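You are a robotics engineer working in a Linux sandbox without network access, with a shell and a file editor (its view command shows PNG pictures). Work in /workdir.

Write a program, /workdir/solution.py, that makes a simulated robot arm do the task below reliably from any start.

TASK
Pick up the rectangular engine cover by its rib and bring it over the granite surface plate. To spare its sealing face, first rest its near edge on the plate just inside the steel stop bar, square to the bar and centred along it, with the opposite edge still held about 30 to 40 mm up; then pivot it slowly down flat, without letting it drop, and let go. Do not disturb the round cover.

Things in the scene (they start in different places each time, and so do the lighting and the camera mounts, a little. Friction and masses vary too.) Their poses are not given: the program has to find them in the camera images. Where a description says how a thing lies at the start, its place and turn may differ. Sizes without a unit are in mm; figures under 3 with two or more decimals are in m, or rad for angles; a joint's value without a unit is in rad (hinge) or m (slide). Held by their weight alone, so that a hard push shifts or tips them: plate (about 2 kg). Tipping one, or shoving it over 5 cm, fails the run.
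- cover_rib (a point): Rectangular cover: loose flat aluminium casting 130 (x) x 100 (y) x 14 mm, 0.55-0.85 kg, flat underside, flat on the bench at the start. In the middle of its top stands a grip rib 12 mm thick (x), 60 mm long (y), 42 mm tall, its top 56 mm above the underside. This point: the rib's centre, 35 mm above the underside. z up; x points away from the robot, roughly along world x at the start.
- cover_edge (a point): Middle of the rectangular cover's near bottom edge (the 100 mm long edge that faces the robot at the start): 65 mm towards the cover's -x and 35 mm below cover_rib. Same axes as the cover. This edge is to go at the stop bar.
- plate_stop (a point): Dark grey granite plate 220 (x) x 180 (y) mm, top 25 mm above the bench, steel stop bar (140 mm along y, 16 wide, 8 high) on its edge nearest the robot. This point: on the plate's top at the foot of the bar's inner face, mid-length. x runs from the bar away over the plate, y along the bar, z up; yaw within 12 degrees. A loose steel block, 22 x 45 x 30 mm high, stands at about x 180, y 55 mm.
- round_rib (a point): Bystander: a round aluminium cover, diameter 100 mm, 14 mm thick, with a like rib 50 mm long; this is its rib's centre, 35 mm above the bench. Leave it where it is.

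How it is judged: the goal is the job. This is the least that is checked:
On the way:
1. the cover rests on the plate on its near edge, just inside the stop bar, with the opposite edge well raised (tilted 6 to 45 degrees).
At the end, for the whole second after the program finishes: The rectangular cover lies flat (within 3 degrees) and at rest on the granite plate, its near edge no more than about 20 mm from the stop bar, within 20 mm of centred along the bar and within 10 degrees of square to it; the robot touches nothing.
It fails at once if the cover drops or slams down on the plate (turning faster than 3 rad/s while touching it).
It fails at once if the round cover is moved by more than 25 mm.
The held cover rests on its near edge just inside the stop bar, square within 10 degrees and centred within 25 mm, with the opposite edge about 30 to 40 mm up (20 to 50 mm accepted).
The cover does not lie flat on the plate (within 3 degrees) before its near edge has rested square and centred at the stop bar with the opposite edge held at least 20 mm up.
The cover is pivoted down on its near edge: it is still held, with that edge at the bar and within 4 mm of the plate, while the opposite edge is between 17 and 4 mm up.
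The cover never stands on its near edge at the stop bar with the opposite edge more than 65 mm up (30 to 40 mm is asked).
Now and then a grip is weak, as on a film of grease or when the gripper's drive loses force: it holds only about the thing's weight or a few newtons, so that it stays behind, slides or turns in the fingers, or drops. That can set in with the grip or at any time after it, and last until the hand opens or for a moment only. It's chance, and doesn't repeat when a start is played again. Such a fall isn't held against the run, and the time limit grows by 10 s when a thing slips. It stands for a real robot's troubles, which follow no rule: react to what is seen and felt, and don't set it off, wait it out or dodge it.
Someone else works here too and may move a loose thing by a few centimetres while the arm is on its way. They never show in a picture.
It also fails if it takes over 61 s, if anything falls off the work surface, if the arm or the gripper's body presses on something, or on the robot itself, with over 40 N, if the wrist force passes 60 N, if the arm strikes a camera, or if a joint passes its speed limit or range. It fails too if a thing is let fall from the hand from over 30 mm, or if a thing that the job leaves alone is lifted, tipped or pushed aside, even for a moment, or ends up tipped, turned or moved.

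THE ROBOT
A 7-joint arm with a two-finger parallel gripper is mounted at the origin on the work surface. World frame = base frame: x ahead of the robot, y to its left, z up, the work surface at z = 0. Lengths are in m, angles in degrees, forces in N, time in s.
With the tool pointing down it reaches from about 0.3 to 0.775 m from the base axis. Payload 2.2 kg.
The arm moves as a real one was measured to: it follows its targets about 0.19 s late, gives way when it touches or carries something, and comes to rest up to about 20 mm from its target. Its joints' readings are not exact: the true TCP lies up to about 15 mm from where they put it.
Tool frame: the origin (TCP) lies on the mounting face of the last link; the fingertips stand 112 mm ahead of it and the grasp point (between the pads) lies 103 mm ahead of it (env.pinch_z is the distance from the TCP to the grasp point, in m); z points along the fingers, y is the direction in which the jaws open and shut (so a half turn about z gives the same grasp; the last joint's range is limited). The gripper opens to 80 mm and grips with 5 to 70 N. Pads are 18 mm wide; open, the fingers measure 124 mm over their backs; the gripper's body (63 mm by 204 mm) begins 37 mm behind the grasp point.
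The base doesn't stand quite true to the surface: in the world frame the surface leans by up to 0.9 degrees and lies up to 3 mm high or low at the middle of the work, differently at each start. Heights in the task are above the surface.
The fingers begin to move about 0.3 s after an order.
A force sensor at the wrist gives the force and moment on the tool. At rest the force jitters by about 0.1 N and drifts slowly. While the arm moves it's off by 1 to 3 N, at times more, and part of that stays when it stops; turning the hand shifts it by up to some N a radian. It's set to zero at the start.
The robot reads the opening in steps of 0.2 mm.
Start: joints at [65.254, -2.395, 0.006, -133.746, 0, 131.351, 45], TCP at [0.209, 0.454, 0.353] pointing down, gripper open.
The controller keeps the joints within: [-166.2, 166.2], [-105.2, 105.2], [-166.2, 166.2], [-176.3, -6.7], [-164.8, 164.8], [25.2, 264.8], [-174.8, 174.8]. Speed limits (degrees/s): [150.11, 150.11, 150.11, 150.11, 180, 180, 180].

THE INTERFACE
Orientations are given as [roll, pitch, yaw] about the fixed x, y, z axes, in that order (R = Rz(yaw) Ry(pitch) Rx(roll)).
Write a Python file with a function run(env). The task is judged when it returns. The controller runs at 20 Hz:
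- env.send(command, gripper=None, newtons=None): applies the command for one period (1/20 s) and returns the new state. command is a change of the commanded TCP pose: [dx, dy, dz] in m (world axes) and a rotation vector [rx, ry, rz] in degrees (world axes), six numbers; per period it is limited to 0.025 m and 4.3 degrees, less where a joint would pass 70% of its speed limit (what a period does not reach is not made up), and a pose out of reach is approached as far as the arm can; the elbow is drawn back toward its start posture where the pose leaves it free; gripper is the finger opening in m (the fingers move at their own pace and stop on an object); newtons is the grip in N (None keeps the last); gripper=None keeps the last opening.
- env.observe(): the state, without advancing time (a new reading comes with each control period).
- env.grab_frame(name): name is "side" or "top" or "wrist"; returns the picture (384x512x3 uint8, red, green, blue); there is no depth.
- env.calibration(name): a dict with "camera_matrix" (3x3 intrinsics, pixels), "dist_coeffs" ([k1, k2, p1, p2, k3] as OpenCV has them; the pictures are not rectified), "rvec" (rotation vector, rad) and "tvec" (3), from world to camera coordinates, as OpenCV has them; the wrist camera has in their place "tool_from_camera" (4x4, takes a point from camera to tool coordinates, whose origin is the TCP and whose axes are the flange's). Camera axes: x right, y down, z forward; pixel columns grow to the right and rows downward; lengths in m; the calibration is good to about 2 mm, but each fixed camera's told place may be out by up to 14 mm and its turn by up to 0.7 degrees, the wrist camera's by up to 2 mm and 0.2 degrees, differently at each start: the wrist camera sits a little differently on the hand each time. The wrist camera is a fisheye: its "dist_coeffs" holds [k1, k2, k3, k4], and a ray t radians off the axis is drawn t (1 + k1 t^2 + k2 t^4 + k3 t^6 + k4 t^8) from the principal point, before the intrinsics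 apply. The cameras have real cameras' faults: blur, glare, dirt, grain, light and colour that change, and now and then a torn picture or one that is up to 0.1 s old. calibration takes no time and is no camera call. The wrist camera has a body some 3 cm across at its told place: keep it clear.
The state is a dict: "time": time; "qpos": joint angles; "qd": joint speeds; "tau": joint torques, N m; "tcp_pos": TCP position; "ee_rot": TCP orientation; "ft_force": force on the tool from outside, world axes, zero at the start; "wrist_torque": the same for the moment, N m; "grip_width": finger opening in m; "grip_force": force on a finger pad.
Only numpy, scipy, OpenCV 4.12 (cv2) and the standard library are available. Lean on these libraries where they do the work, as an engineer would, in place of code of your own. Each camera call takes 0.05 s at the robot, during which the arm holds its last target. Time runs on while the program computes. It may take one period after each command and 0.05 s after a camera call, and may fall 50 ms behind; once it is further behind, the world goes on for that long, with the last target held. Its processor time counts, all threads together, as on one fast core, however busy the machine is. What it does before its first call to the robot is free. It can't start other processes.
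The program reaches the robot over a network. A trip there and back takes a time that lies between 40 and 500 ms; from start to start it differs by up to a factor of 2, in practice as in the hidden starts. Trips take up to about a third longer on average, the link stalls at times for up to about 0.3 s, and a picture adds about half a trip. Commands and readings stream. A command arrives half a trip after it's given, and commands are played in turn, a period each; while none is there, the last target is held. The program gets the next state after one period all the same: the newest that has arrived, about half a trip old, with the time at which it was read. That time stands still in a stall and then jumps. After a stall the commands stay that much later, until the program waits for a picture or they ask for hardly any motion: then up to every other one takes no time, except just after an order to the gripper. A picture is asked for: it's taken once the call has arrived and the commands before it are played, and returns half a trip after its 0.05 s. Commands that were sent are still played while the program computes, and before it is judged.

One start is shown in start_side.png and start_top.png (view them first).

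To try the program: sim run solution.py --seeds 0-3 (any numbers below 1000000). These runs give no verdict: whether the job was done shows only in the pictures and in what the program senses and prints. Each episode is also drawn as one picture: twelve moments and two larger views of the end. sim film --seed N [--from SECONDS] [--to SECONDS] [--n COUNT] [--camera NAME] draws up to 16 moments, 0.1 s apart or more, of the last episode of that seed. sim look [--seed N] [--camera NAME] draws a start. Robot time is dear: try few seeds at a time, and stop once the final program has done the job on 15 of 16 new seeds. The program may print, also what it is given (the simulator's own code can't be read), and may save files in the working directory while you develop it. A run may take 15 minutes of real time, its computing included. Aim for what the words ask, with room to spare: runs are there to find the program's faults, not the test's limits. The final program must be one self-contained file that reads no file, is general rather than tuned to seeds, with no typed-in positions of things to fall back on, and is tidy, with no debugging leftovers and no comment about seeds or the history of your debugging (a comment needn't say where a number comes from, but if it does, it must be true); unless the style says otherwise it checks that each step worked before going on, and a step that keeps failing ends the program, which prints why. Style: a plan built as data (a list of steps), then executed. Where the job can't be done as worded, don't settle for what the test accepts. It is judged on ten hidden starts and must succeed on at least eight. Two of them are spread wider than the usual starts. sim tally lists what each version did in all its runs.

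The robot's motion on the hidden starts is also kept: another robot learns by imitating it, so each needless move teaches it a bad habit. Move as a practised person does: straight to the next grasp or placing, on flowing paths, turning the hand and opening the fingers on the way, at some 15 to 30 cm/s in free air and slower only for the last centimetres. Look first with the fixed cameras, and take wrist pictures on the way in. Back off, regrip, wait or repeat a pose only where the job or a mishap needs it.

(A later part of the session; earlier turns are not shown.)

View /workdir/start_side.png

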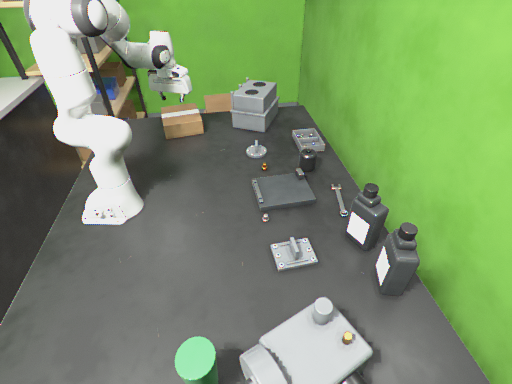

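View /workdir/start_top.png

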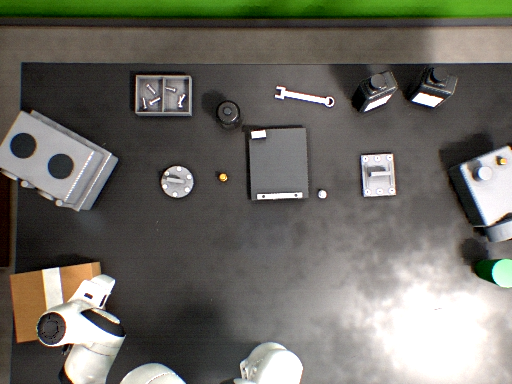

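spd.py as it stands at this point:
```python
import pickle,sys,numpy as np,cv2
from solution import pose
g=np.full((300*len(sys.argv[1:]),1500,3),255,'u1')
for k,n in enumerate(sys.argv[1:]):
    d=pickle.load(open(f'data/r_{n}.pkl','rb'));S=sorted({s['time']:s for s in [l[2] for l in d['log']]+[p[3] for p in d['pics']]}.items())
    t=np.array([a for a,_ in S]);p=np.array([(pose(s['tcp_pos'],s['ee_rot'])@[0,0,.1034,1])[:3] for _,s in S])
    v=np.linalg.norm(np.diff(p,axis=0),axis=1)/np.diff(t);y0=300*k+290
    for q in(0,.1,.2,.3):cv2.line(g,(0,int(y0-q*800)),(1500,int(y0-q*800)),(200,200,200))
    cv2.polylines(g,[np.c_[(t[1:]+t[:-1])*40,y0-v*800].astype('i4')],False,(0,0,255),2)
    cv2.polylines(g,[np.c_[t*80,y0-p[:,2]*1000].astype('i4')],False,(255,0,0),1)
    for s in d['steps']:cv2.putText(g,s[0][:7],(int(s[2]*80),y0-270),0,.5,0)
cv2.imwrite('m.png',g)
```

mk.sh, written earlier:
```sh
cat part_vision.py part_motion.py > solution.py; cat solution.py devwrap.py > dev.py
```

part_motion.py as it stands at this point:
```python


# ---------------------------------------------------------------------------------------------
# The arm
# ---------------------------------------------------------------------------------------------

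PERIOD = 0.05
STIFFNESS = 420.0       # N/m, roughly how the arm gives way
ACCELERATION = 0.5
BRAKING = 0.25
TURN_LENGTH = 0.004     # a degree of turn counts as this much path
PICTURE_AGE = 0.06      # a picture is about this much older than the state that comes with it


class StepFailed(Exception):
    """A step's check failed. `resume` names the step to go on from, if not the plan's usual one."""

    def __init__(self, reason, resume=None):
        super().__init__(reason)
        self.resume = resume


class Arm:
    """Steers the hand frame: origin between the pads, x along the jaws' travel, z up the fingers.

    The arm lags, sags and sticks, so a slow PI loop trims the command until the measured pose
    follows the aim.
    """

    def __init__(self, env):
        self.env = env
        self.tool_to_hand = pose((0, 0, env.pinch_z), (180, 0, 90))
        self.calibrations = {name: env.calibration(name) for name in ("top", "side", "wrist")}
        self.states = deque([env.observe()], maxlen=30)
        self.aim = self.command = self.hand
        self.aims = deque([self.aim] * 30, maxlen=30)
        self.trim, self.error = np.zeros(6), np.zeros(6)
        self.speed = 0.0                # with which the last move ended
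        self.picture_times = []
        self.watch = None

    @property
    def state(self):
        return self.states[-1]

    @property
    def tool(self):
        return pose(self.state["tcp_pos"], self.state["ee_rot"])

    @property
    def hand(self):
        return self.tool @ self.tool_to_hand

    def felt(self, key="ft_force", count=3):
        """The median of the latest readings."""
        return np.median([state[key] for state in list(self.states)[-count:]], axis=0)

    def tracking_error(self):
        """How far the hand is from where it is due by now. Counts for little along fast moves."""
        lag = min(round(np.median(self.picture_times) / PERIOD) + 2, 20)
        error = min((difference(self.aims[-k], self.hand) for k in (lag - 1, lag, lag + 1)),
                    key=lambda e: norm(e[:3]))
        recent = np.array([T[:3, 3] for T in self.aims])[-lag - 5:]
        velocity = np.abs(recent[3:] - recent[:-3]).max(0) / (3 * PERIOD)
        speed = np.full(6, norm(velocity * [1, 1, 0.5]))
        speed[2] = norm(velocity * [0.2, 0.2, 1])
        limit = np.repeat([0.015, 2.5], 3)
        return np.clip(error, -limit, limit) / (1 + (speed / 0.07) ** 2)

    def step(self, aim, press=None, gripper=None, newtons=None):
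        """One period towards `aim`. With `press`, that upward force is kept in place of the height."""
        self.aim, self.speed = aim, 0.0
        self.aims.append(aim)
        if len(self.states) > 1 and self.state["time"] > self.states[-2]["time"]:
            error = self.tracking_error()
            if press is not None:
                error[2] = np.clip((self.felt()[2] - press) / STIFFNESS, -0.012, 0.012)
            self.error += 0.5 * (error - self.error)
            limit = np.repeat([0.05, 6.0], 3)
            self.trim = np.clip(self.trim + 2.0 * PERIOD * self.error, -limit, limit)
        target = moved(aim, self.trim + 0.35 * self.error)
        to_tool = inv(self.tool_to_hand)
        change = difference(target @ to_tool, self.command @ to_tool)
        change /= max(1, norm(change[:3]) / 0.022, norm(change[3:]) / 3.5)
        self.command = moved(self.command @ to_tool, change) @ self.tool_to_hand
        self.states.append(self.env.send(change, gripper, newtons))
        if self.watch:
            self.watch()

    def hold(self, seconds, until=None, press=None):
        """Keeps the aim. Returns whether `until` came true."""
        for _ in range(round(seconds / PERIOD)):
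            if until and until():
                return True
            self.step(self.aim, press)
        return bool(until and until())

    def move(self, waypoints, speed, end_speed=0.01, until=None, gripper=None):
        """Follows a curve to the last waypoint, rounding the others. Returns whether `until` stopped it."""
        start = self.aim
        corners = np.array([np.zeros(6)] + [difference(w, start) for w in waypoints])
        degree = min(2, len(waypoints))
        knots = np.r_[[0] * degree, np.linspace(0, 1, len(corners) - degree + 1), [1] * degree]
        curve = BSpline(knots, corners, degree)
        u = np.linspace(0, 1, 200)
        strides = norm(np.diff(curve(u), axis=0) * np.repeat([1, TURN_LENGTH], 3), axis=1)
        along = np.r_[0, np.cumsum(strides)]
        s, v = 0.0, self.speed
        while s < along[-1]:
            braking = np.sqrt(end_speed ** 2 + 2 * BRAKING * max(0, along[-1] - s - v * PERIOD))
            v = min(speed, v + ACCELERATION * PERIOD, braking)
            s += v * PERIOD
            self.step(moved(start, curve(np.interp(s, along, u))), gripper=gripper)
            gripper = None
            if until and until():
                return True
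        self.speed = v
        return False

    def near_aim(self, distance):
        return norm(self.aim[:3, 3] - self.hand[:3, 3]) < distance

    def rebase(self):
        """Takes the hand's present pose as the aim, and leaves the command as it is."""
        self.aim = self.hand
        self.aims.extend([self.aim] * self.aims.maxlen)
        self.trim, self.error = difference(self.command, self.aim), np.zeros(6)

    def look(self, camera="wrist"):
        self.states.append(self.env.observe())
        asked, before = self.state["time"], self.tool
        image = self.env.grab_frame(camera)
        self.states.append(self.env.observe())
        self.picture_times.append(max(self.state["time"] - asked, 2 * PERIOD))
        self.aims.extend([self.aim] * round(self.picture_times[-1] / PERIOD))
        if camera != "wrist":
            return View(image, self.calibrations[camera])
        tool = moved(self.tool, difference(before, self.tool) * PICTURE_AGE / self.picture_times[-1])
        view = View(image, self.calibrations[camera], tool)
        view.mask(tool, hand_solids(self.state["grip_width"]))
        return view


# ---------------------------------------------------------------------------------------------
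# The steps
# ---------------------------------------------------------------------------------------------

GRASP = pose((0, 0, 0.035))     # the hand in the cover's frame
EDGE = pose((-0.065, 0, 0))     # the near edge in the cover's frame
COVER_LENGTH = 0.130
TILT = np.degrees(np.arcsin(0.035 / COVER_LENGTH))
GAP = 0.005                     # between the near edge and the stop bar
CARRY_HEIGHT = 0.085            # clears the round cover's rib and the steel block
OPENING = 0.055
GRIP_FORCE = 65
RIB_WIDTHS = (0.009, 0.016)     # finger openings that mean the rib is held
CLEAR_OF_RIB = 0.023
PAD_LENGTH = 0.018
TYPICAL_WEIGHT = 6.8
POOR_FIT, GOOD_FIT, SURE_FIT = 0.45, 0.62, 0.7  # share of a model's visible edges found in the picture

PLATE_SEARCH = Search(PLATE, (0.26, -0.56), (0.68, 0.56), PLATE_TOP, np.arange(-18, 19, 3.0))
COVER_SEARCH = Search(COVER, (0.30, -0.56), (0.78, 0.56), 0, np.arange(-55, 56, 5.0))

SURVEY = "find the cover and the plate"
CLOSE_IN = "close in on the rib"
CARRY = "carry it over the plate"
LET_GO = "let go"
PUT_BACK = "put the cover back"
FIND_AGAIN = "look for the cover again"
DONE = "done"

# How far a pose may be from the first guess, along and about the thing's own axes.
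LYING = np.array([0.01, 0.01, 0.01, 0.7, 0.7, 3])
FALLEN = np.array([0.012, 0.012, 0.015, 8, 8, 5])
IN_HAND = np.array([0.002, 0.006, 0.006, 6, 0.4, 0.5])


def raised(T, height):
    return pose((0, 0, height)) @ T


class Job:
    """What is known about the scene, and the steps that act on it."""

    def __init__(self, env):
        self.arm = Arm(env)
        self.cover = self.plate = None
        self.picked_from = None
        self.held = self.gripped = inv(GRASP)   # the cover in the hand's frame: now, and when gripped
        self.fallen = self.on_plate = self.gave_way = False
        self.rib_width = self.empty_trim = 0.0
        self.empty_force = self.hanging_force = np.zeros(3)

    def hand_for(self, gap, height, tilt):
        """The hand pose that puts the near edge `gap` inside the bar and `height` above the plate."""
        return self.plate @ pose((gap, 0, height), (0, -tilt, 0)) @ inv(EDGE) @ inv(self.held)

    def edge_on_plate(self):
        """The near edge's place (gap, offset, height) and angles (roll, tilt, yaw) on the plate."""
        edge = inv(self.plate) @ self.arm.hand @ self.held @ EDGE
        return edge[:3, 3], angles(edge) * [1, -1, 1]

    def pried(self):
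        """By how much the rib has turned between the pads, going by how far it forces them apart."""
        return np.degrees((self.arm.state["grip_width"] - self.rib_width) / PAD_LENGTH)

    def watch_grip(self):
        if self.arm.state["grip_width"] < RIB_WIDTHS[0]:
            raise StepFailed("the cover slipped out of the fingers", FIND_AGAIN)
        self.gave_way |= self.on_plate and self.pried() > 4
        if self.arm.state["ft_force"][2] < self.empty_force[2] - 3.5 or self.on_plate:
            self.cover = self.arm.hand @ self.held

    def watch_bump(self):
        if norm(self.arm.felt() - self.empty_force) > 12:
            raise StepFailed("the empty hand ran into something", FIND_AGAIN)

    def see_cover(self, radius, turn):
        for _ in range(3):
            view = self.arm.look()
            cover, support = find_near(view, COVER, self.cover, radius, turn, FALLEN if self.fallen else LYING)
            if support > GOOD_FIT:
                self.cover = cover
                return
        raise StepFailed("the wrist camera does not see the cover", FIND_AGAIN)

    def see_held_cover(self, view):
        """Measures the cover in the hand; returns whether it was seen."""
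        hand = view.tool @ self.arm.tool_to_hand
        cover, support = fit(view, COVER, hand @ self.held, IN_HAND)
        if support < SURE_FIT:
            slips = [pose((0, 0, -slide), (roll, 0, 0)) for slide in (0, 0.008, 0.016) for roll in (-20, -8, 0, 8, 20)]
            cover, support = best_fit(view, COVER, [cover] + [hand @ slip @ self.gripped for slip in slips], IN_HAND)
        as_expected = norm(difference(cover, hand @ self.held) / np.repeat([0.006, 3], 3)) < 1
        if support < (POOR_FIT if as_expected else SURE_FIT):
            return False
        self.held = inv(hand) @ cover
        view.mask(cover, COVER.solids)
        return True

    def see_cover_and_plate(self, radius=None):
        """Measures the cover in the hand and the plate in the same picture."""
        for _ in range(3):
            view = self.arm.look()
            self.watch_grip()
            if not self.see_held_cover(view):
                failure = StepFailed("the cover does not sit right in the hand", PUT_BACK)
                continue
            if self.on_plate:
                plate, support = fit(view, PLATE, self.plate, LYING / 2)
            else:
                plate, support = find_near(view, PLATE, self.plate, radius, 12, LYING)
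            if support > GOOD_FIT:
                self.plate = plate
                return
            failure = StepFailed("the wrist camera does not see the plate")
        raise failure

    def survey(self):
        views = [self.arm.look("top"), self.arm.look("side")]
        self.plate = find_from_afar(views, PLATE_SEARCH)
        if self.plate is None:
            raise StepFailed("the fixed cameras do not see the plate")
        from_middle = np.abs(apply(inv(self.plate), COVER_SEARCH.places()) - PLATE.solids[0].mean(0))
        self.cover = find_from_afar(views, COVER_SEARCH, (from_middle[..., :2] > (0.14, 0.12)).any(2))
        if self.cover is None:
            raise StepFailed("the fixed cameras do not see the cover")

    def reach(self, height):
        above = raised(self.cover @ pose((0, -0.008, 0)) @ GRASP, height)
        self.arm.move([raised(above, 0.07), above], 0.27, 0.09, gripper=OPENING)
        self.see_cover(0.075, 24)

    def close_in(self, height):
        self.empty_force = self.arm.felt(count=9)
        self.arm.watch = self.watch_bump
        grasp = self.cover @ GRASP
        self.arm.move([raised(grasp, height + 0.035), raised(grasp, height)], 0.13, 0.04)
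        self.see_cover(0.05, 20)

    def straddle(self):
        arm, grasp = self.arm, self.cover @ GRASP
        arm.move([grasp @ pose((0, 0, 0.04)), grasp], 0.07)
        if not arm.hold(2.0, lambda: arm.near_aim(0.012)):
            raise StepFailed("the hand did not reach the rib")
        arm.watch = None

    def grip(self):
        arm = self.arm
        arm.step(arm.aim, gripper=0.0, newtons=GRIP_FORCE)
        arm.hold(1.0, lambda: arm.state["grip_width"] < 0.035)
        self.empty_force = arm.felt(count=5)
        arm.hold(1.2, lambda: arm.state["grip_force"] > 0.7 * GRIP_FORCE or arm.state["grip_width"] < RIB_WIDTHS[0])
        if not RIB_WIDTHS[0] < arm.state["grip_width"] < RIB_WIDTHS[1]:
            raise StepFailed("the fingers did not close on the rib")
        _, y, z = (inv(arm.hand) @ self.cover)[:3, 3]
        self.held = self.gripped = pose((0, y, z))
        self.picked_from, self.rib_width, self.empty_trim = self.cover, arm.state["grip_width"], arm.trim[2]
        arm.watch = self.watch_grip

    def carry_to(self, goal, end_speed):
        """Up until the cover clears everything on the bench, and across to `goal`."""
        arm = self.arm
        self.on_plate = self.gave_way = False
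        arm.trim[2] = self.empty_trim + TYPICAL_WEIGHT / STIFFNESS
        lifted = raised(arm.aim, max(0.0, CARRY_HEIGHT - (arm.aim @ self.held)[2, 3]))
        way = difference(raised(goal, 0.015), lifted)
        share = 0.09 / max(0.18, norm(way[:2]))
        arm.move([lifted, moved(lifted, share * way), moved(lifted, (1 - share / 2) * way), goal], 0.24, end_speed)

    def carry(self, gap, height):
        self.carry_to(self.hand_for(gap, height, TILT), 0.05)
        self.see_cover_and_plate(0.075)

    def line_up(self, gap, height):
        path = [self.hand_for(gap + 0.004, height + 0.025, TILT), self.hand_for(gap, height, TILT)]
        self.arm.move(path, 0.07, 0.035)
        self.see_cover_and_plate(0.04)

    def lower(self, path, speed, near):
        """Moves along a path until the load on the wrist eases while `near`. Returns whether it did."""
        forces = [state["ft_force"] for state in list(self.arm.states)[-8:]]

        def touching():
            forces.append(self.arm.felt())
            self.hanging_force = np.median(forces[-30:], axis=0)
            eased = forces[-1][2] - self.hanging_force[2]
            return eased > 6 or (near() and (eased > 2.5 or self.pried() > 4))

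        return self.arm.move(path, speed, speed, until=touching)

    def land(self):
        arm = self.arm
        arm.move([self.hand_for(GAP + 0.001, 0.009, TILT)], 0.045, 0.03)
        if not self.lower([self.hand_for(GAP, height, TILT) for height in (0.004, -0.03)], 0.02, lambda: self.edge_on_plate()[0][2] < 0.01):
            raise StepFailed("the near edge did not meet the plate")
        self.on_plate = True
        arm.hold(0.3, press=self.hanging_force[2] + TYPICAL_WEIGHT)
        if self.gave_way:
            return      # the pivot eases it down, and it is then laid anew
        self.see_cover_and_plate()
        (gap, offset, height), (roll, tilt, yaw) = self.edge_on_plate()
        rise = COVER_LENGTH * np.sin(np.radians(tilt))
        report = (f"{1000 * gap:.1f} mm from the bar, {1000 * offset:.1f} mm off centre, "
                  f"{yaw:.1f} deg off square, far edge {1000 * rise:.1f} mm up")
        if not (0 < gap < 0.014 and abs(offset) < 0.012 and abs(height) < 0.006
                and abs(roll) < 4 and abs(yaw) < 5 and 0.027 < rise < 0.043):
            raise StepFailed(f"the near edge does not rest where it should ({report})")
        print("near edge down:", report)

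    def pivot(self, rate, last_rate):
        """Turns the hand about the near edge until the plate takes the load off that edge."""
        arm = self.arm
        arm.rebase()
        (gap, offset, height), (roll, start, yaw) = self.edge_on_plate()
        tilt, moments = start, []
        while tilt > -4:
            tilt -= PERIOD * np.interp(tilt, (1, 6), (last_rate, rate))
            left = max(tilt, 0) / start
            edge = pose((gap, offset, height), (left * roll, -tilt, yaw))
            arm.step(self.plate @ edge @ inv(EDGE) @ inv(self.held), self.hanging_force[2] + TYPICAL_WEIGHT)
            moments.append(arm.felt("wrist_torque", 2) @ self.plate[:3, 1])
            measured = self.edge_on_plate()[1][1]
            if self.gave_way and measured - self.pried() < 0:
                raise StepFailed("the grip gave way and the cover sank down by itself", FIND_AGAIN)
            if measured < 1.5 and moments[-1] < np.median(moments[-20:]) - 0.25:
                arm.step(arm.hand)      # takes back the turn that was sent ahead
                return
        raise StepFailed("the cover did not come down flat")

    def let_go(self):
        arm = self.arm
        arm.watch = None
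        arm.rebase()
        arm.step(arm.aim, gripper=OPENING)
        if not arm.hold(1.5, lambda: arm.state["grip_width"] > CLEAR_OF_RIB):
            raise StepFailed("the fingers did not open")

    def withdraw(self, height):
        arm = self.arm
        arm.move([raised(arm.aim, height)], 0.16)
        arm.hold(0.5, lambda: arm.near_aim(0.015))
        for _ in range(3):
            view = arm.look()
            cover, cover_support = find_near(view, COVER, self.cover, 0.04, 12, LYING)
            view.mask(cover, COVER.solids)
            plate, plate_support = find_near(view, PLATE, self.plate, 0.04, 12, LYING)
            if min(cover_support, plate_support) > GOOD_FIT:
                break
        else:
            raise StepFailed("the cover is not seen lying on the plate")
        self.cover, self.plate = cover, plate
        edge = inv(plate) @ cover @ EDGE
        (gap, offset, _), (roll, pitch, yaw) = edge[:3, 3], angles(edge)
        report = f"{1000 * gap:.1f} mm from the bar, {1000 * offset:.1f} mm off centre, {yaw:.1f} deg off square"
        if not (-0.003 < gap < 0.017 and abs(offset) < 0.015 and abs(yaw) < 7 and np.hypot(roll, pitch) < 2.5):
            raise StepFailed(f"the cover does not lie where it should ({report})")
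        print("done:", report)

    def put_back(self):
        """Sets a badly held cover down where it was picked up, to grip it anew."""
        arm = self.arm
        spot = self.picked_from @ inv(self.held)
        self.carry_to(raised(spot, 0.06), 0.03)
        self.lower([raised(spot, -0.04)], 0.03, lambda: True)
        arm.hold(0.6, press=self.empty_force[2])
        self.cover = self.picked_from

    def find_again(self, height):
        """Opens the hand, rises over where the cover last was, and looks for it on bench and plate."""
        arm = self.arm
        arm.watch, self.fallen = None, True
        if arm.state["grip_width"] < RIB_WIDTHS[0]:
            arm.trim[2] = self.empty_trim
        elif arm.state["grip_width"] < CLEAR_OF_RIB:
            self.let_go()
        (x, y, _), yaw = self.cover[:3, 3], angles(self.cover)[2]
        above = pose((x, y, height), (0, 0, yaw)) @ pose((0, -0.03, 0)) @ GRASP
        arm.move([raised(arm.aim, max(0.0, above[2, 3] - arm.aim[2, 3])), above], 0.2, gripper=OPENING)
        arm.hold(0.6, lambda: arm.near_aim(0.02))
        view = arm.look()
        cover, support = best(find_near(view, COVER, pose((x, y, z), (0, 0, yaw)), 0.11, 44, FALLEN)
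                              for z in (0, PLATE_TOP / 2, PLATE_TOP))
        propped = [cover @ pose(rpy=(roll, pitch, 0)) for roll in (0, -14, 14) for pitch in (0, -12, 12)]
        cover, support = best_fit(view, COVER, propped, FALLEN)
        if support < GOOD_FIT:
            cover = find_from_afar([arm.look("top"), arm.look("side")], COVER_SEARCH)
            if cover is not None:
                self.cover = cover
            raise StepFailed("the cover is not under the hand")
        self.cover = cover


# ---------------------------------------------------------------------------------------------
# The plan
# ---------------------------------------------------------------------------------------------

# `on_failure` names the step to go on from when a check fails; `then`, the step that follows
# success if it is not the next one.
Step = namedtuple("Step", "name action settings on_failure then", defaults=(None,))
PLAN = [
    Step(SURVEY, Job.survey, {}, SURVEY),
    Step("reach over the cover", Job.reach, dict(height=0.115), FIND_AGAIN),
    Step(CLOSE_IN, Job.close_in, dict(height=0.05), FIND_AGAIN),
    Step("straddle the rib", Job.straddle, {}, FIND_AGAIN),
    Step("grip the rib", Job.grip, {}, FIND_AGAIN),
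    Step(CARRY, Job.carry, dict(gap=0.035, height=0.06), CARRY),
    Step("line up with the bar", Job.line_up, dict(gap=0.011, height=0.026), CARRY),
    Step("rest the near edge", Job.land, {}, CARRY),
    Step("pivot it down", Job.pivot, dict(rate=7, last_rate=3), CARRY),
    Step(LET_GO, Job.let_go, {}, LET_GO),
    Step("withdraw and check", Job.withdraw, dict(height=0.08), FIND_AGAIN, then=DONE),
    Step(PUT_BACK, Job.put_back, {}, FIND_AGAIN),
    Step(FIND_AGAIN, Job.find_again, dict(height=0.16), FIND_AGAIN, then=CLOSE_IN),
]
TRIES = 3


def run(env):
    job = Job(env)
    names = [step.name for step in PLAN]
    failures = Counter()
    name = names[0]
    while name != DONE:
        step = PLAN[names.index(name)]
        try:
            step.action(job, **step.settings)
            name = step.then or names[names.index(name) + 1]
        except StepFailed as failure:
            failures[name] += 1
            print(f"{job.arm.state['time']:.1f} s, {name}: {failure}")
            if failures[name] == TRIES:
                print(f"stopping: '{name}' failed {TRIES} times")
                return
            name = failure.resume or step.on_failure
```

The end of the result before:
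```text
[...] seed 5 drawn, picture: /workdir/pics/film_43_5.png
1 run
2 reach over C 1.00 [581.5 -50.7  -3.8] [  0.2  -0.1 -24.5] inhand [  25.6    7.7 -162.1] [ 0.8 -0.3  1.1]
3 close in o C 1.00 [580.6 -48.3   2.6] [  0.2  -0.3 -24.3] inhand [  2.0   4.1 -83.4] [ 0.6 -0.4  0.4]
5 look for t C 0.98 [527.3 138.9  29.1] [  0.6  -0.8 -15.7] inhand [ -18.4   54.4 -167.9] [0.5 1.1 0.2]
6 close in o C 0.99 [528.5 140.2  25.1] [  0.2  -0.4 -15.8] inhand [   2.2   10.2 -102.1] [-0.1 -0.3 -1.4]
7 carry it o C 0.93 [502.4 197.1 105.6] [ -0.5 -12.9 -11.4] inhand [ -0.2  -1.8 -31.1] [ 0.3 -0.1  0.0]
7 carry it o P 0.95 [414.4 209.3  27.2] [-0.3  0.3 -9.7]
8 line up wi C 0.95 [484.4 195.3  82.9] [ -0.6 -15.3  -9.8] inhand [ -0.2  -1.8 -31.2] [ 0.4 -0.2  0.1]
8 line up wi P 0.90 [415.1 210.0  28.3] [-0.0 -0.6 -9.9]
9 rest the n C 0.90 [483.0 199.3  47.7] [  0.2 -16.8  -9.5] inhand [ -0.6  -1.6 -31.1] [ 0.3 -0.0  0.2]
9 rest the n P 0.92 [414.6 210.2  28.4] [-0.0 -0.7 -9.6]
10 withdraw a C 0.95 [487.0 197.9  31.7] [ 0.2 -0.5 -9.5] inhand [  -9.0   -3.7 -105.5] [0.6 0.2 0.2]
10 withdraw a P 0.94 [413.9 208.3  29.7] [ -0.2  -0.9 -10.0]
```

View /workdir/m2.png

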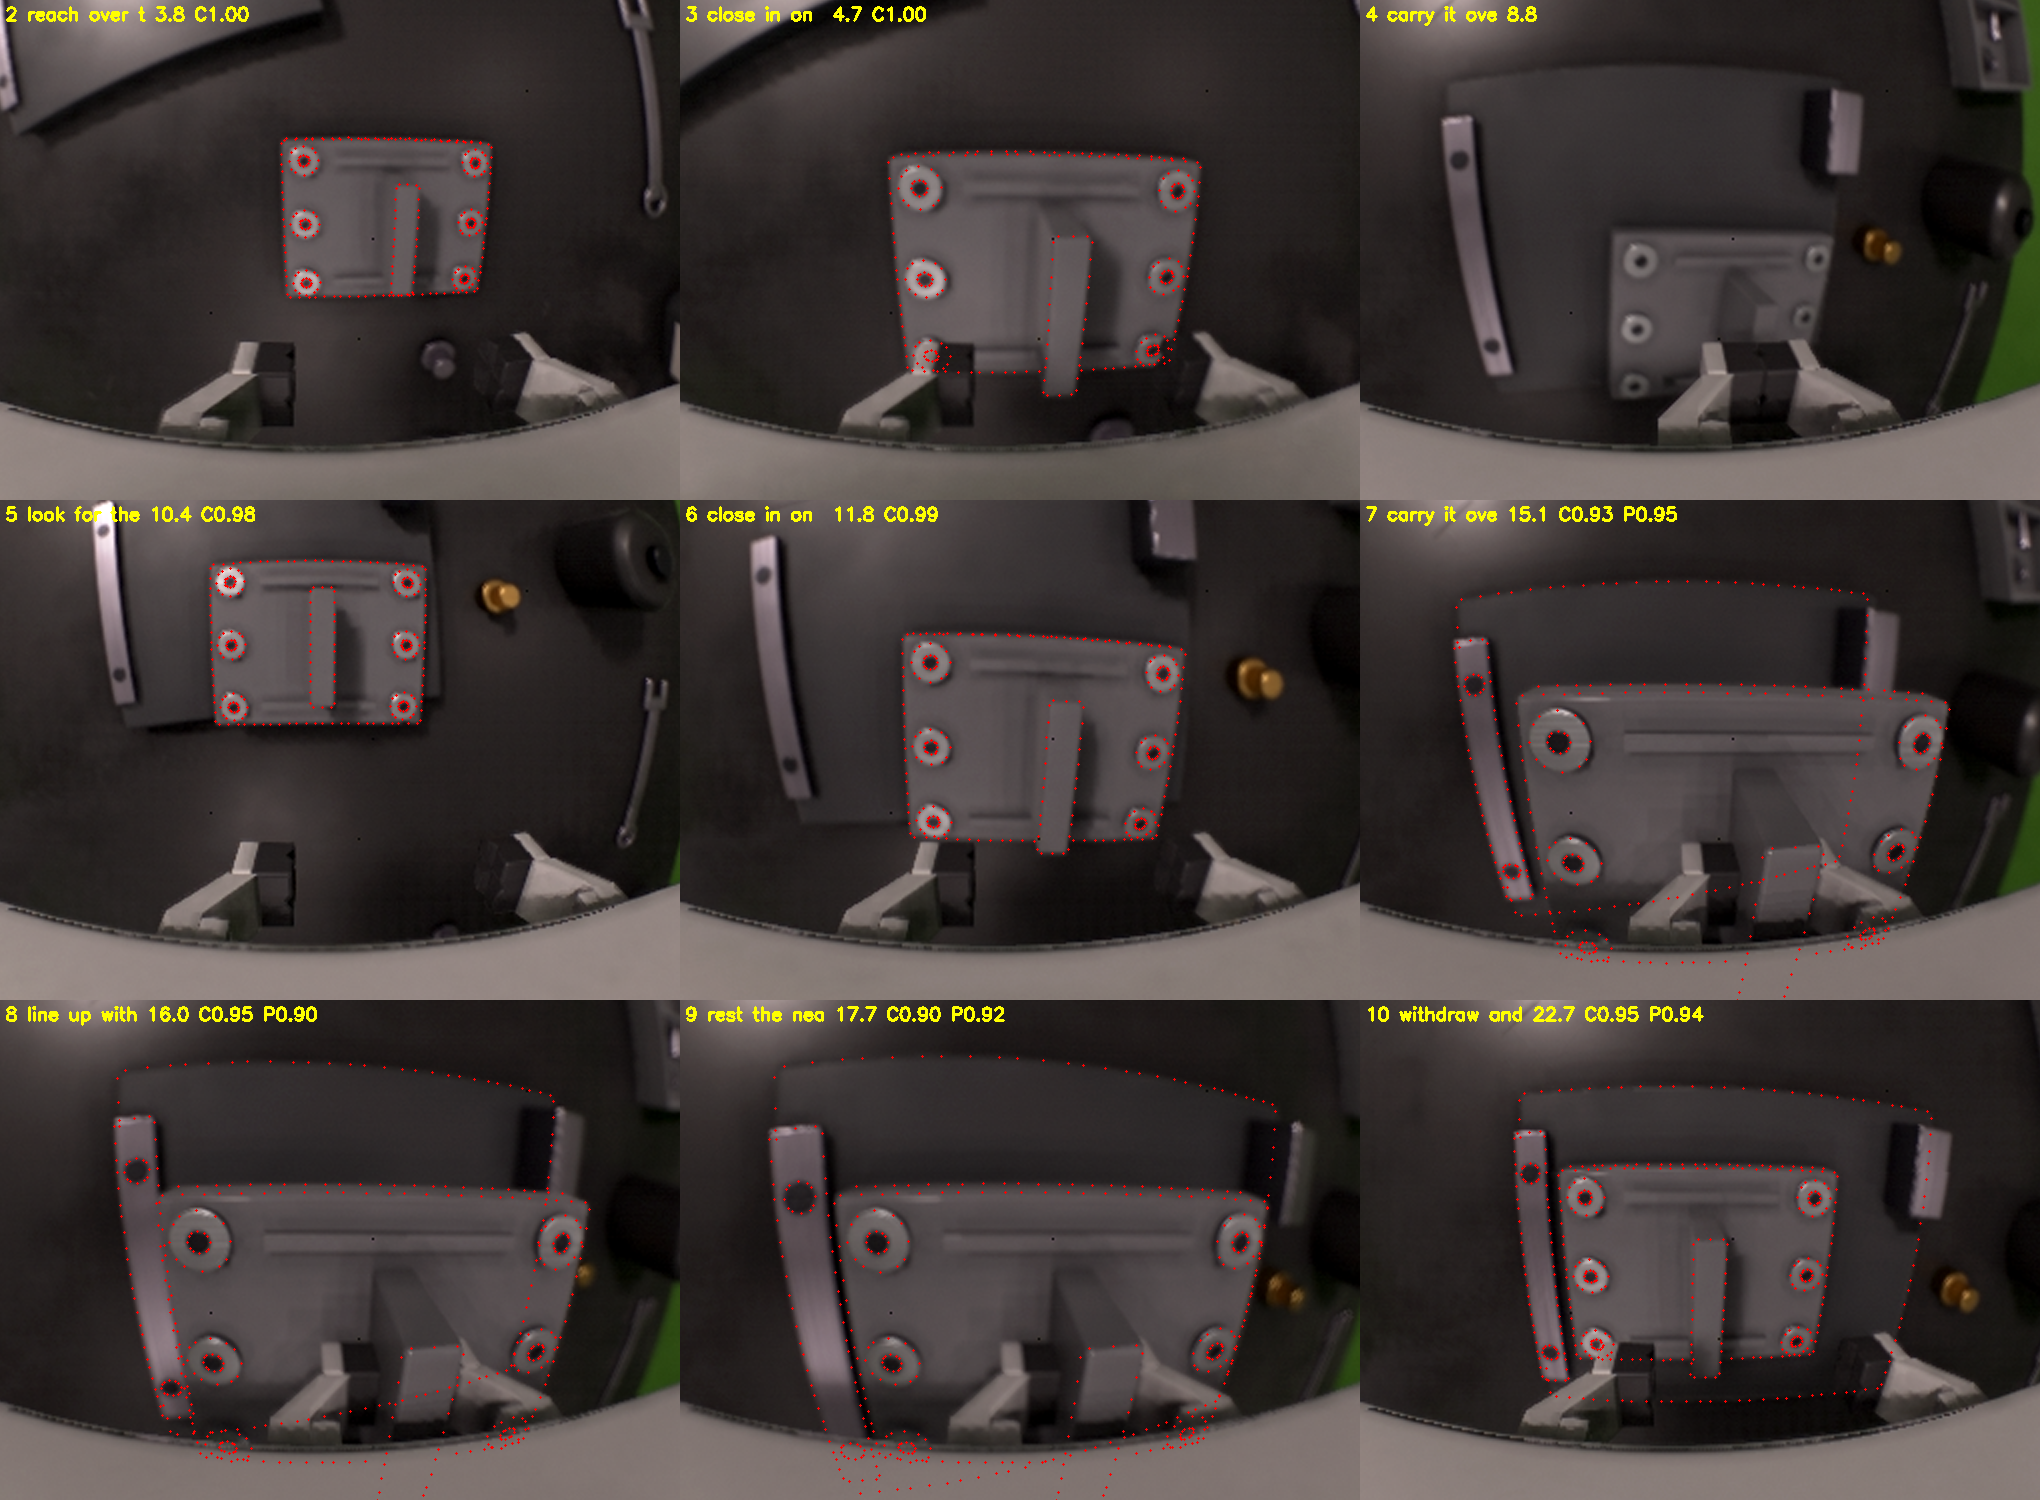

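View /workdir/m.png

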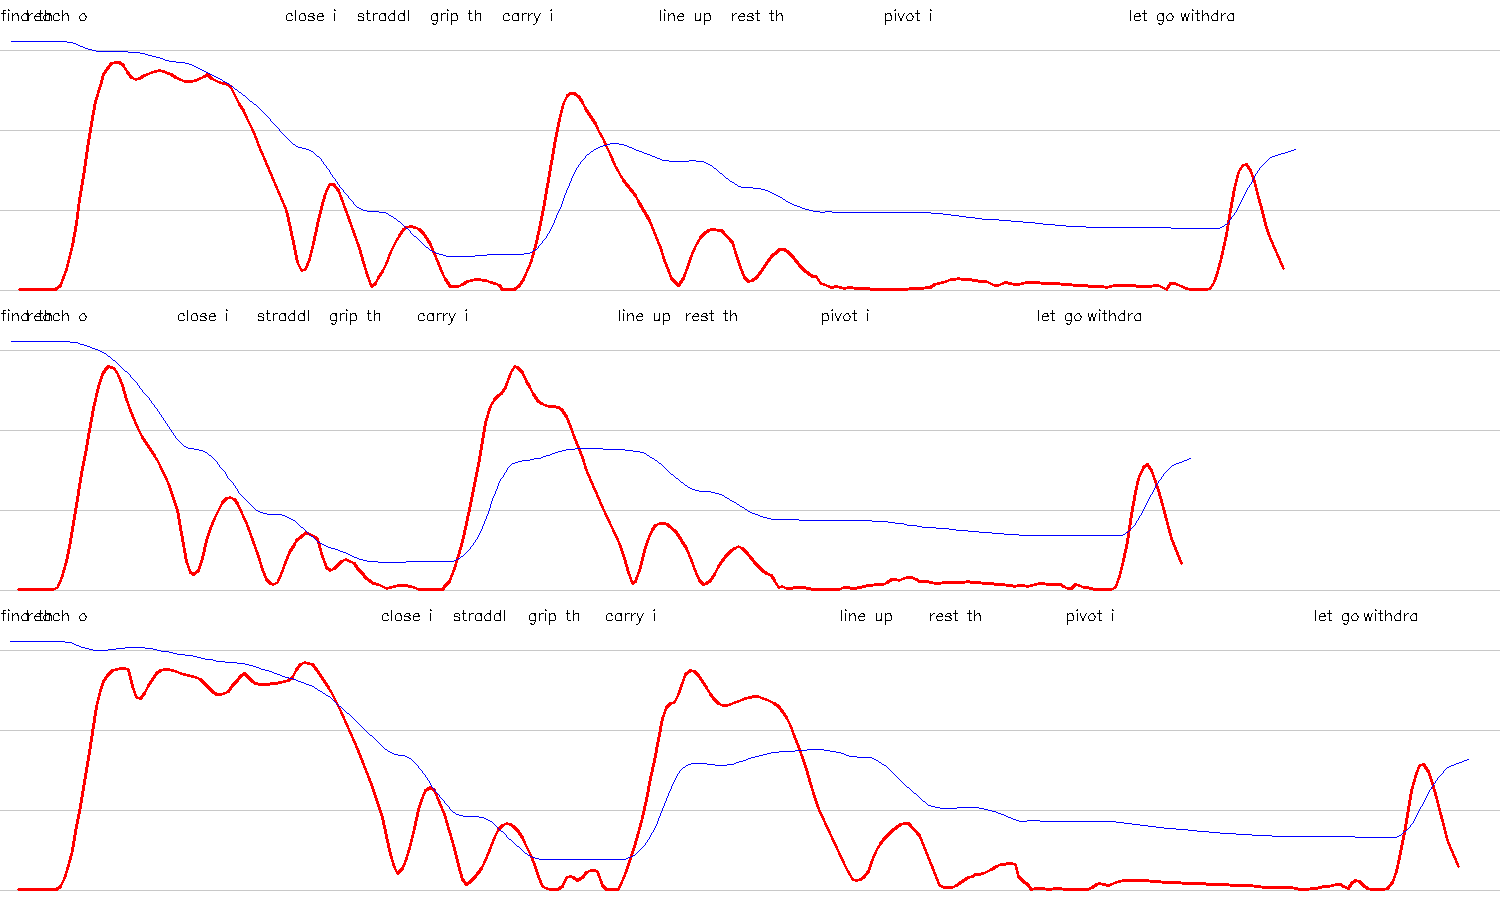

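```bash
cd /workdir; python3 - <<'E'
s=open('part_motion.py').read()
def rep(a,b):
    global s
    assert s.count(a)==1,a
    s=s.replace(a,b)
rep('''        self.speed = 0.0                # with which the last move ended
''','''        self.speed, self.heading = 0.0, None    # with which the last move ended
''')
rep("self.aim, self.speed = aim, 0.0","self.aim, self.speed, self.heading = aim, 0.0, None")
rep('''        self.speed = v
''','''        self.speed, self.heading = v, (curve(u[-1]) - curve(u[-2])) / (strides[-1] + 1e-12)
''')
rep('''    def look(self, camera="wrist"):
''','''    def look(self, camera="wrist"):
        """Takes a picture. No commands flow meanwhile, so a move under way is carried on across the gap."""
        speed, lead = self.speed, np.zeros(6)
        if self.heading is not None and speed > 0.03:
            lead = self.heading * speed * min(np.median(self.picture_times), 0.3) / 2
            self.step(moved(self.aim, lead))
''')
rep('''        if camera != "wrist":
''','''        self.aim, self.speed = moved(self.aim, lead), speed
        if camera != "wrist":
''')
rep("dict(height=0.115)","dict(height=0.135)")
rep("dict(height=0.05)","dict(height=0.062)")
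rep("height + 0.035), raised(grasp, height)], 0.13, 0.04)","height + 0.03), raised(grasp, height)], 0.12, 0.05)")
rep("dict(gap=0.035, height=0.06)","dict(gap=0.03, height=0.068)")
rep("dict(gap=0.011, height=0.026)","dict(gap=0.010, height=0.033)")
rep("self.hand_for(gap + 0.004, height + 0.025, TILT)","self.hand_for(gap + 0.002, height + 0.018, TILT)")
rep("0.07, 0.035)","0.07, 0.04)")
rep("way = difference(raised(goal, 0.015), lifted)","way = difference(raised(goal, 0.02), lifted)")
rep("(1 - share / 2) * way","(1 - share / 4) * way")
open('part_motion.py','w').write(s)
E
sh mk.sh; sim run dev.py --seeds 12-15 | grep -v drawn | tee o.txt; python3 spd.py $(grep -o 'r_[0-9]*' o.txt | cut -c3-)
```

View /workdir/m.png

```text
seed 12: ran (17.18 s, 0.17 s of it while the program computed)
  peaks (forces smoothed over 0.04 s; joint_speed as a share of its limit): {'wrist_N': 9.01, 'joint_speed': 0.26}
  printed:
    near edge down: 8.4 mm from the bar, -1.6 mm off centre, -0.1 deg off square, far edge 36.7 mm up
    done: 10.1 mm from the bar, -1.3 mm off centre, -0.2 deg off square
    data/r_128583.pkl trip 0.18 2C:0.98 3C:0.92 4C:0.83 4P:1.00 5C:0.75 5P:1.00 6C:0.74 6P:0.95 7C:0.87 7P:0.93
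    find@0.0 reach@0.3 close@3.3 straddle@4.1 grip@5.0 carry@5.9 line@8.7 rest@9.4 pivot@10.9 let@13.9 withdraw@14.5
seed 13: ran (17.91 s, 0.21 s of it while the program computed)
  peaks (forces smoothed over 0.04 s; joint_speed as a share of its limit): {'wrist_N': 7.47, 'joint_speed': 0.29}; upsets: ['cover was moved 32 mm at 2.7 s']
  printed:
    near edge down: 5.6 mm from the bar, -0.9 mm off centre, 0.7 deg off square, far edge 35.0 mm up
    done: 9.9 mm from the bar, 0.4 mm off centre, 0.9 deg off square
    data/r_22035.pkl trip 0.21 2C:0.95 3C:0.96 4C:0.90 4P:0.96 5C:0.90 5P:0.96 6C:0.90 6P:0.91 7C:0.96 7P:0.97
    find@0.0 reach@0.3 close@3.7 straddle@4.7 grip@5.6 carry@6.5 line@8.5 rest@9.4 pivot@11.1 let@14.1 withdraw@14.9
seed 14: ran (18.02 s, 0.42 s of it while the program computed)
  peaks (forces smoothed over 0.04 s; joint_speed as a share of its limit): {'wrist_N': 9.09, 'joint_speed': 0.31}
  printed:
    near edge down: 6.0 mm from the bar, -0.6 mm off centre, -0.8 deg off square, far edge 35.4 mm up
    done: 7.6 mm from the bar, -0.3 mm off centre, -0.7 deg off square
    data/r_279175.pkl trip 0.18 2C:0.74 3C:0.73 4C:0.79 4P:0.95 5C:0.73 5P:1.00 6C:0.70 6P:0.94 7C:0.76 7P:0.97
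    find@0.0 reach@0.3 close@4.3 straddle@5.2 grip@6.1 carry@7.0 line@9.0 rest@10.0 pivot@11.8 let@14.7 withdraw@15.3
seed 15: ran (22.74 s, 0.52 s of it while the program computed)
  peaks (forces smoothed over 0.04 s; joint_speed as a share of its limit): {'wrist_N': 7.6, 'joint_speed': 0.27}
  printed:
    6.3 s, carry it over the plate: the cover slipped out of the fingers
    near edge down: 5.8 mm from the bar, -1.2 mm off centre, -0.0 deg off square, far edge 35.4 mm up
    done: 8.4 mm from the bar, -0.1 mm off centre, -0.1 deg off square
    data/r_25408.pkl trip 0.24 2C:0.78 3C:0.68 4C:0.95 5C:0.73 6C:0.73 6P:0.95 7C:0.73 7P:1.00 8C:0.65 8P:0.92 9C:0.68 9P:0.98
    find@0.0 reach@0.4 close@2.8 straddle@3.9 grip@4.7 carry@5.6 look@6.3 close@8.0 straddle@9.7 grip@10.6 carry@11.6 line@13.8 rest@14.6 pivot@16.3 let@19.4 withdraw@20.0
4 run
```

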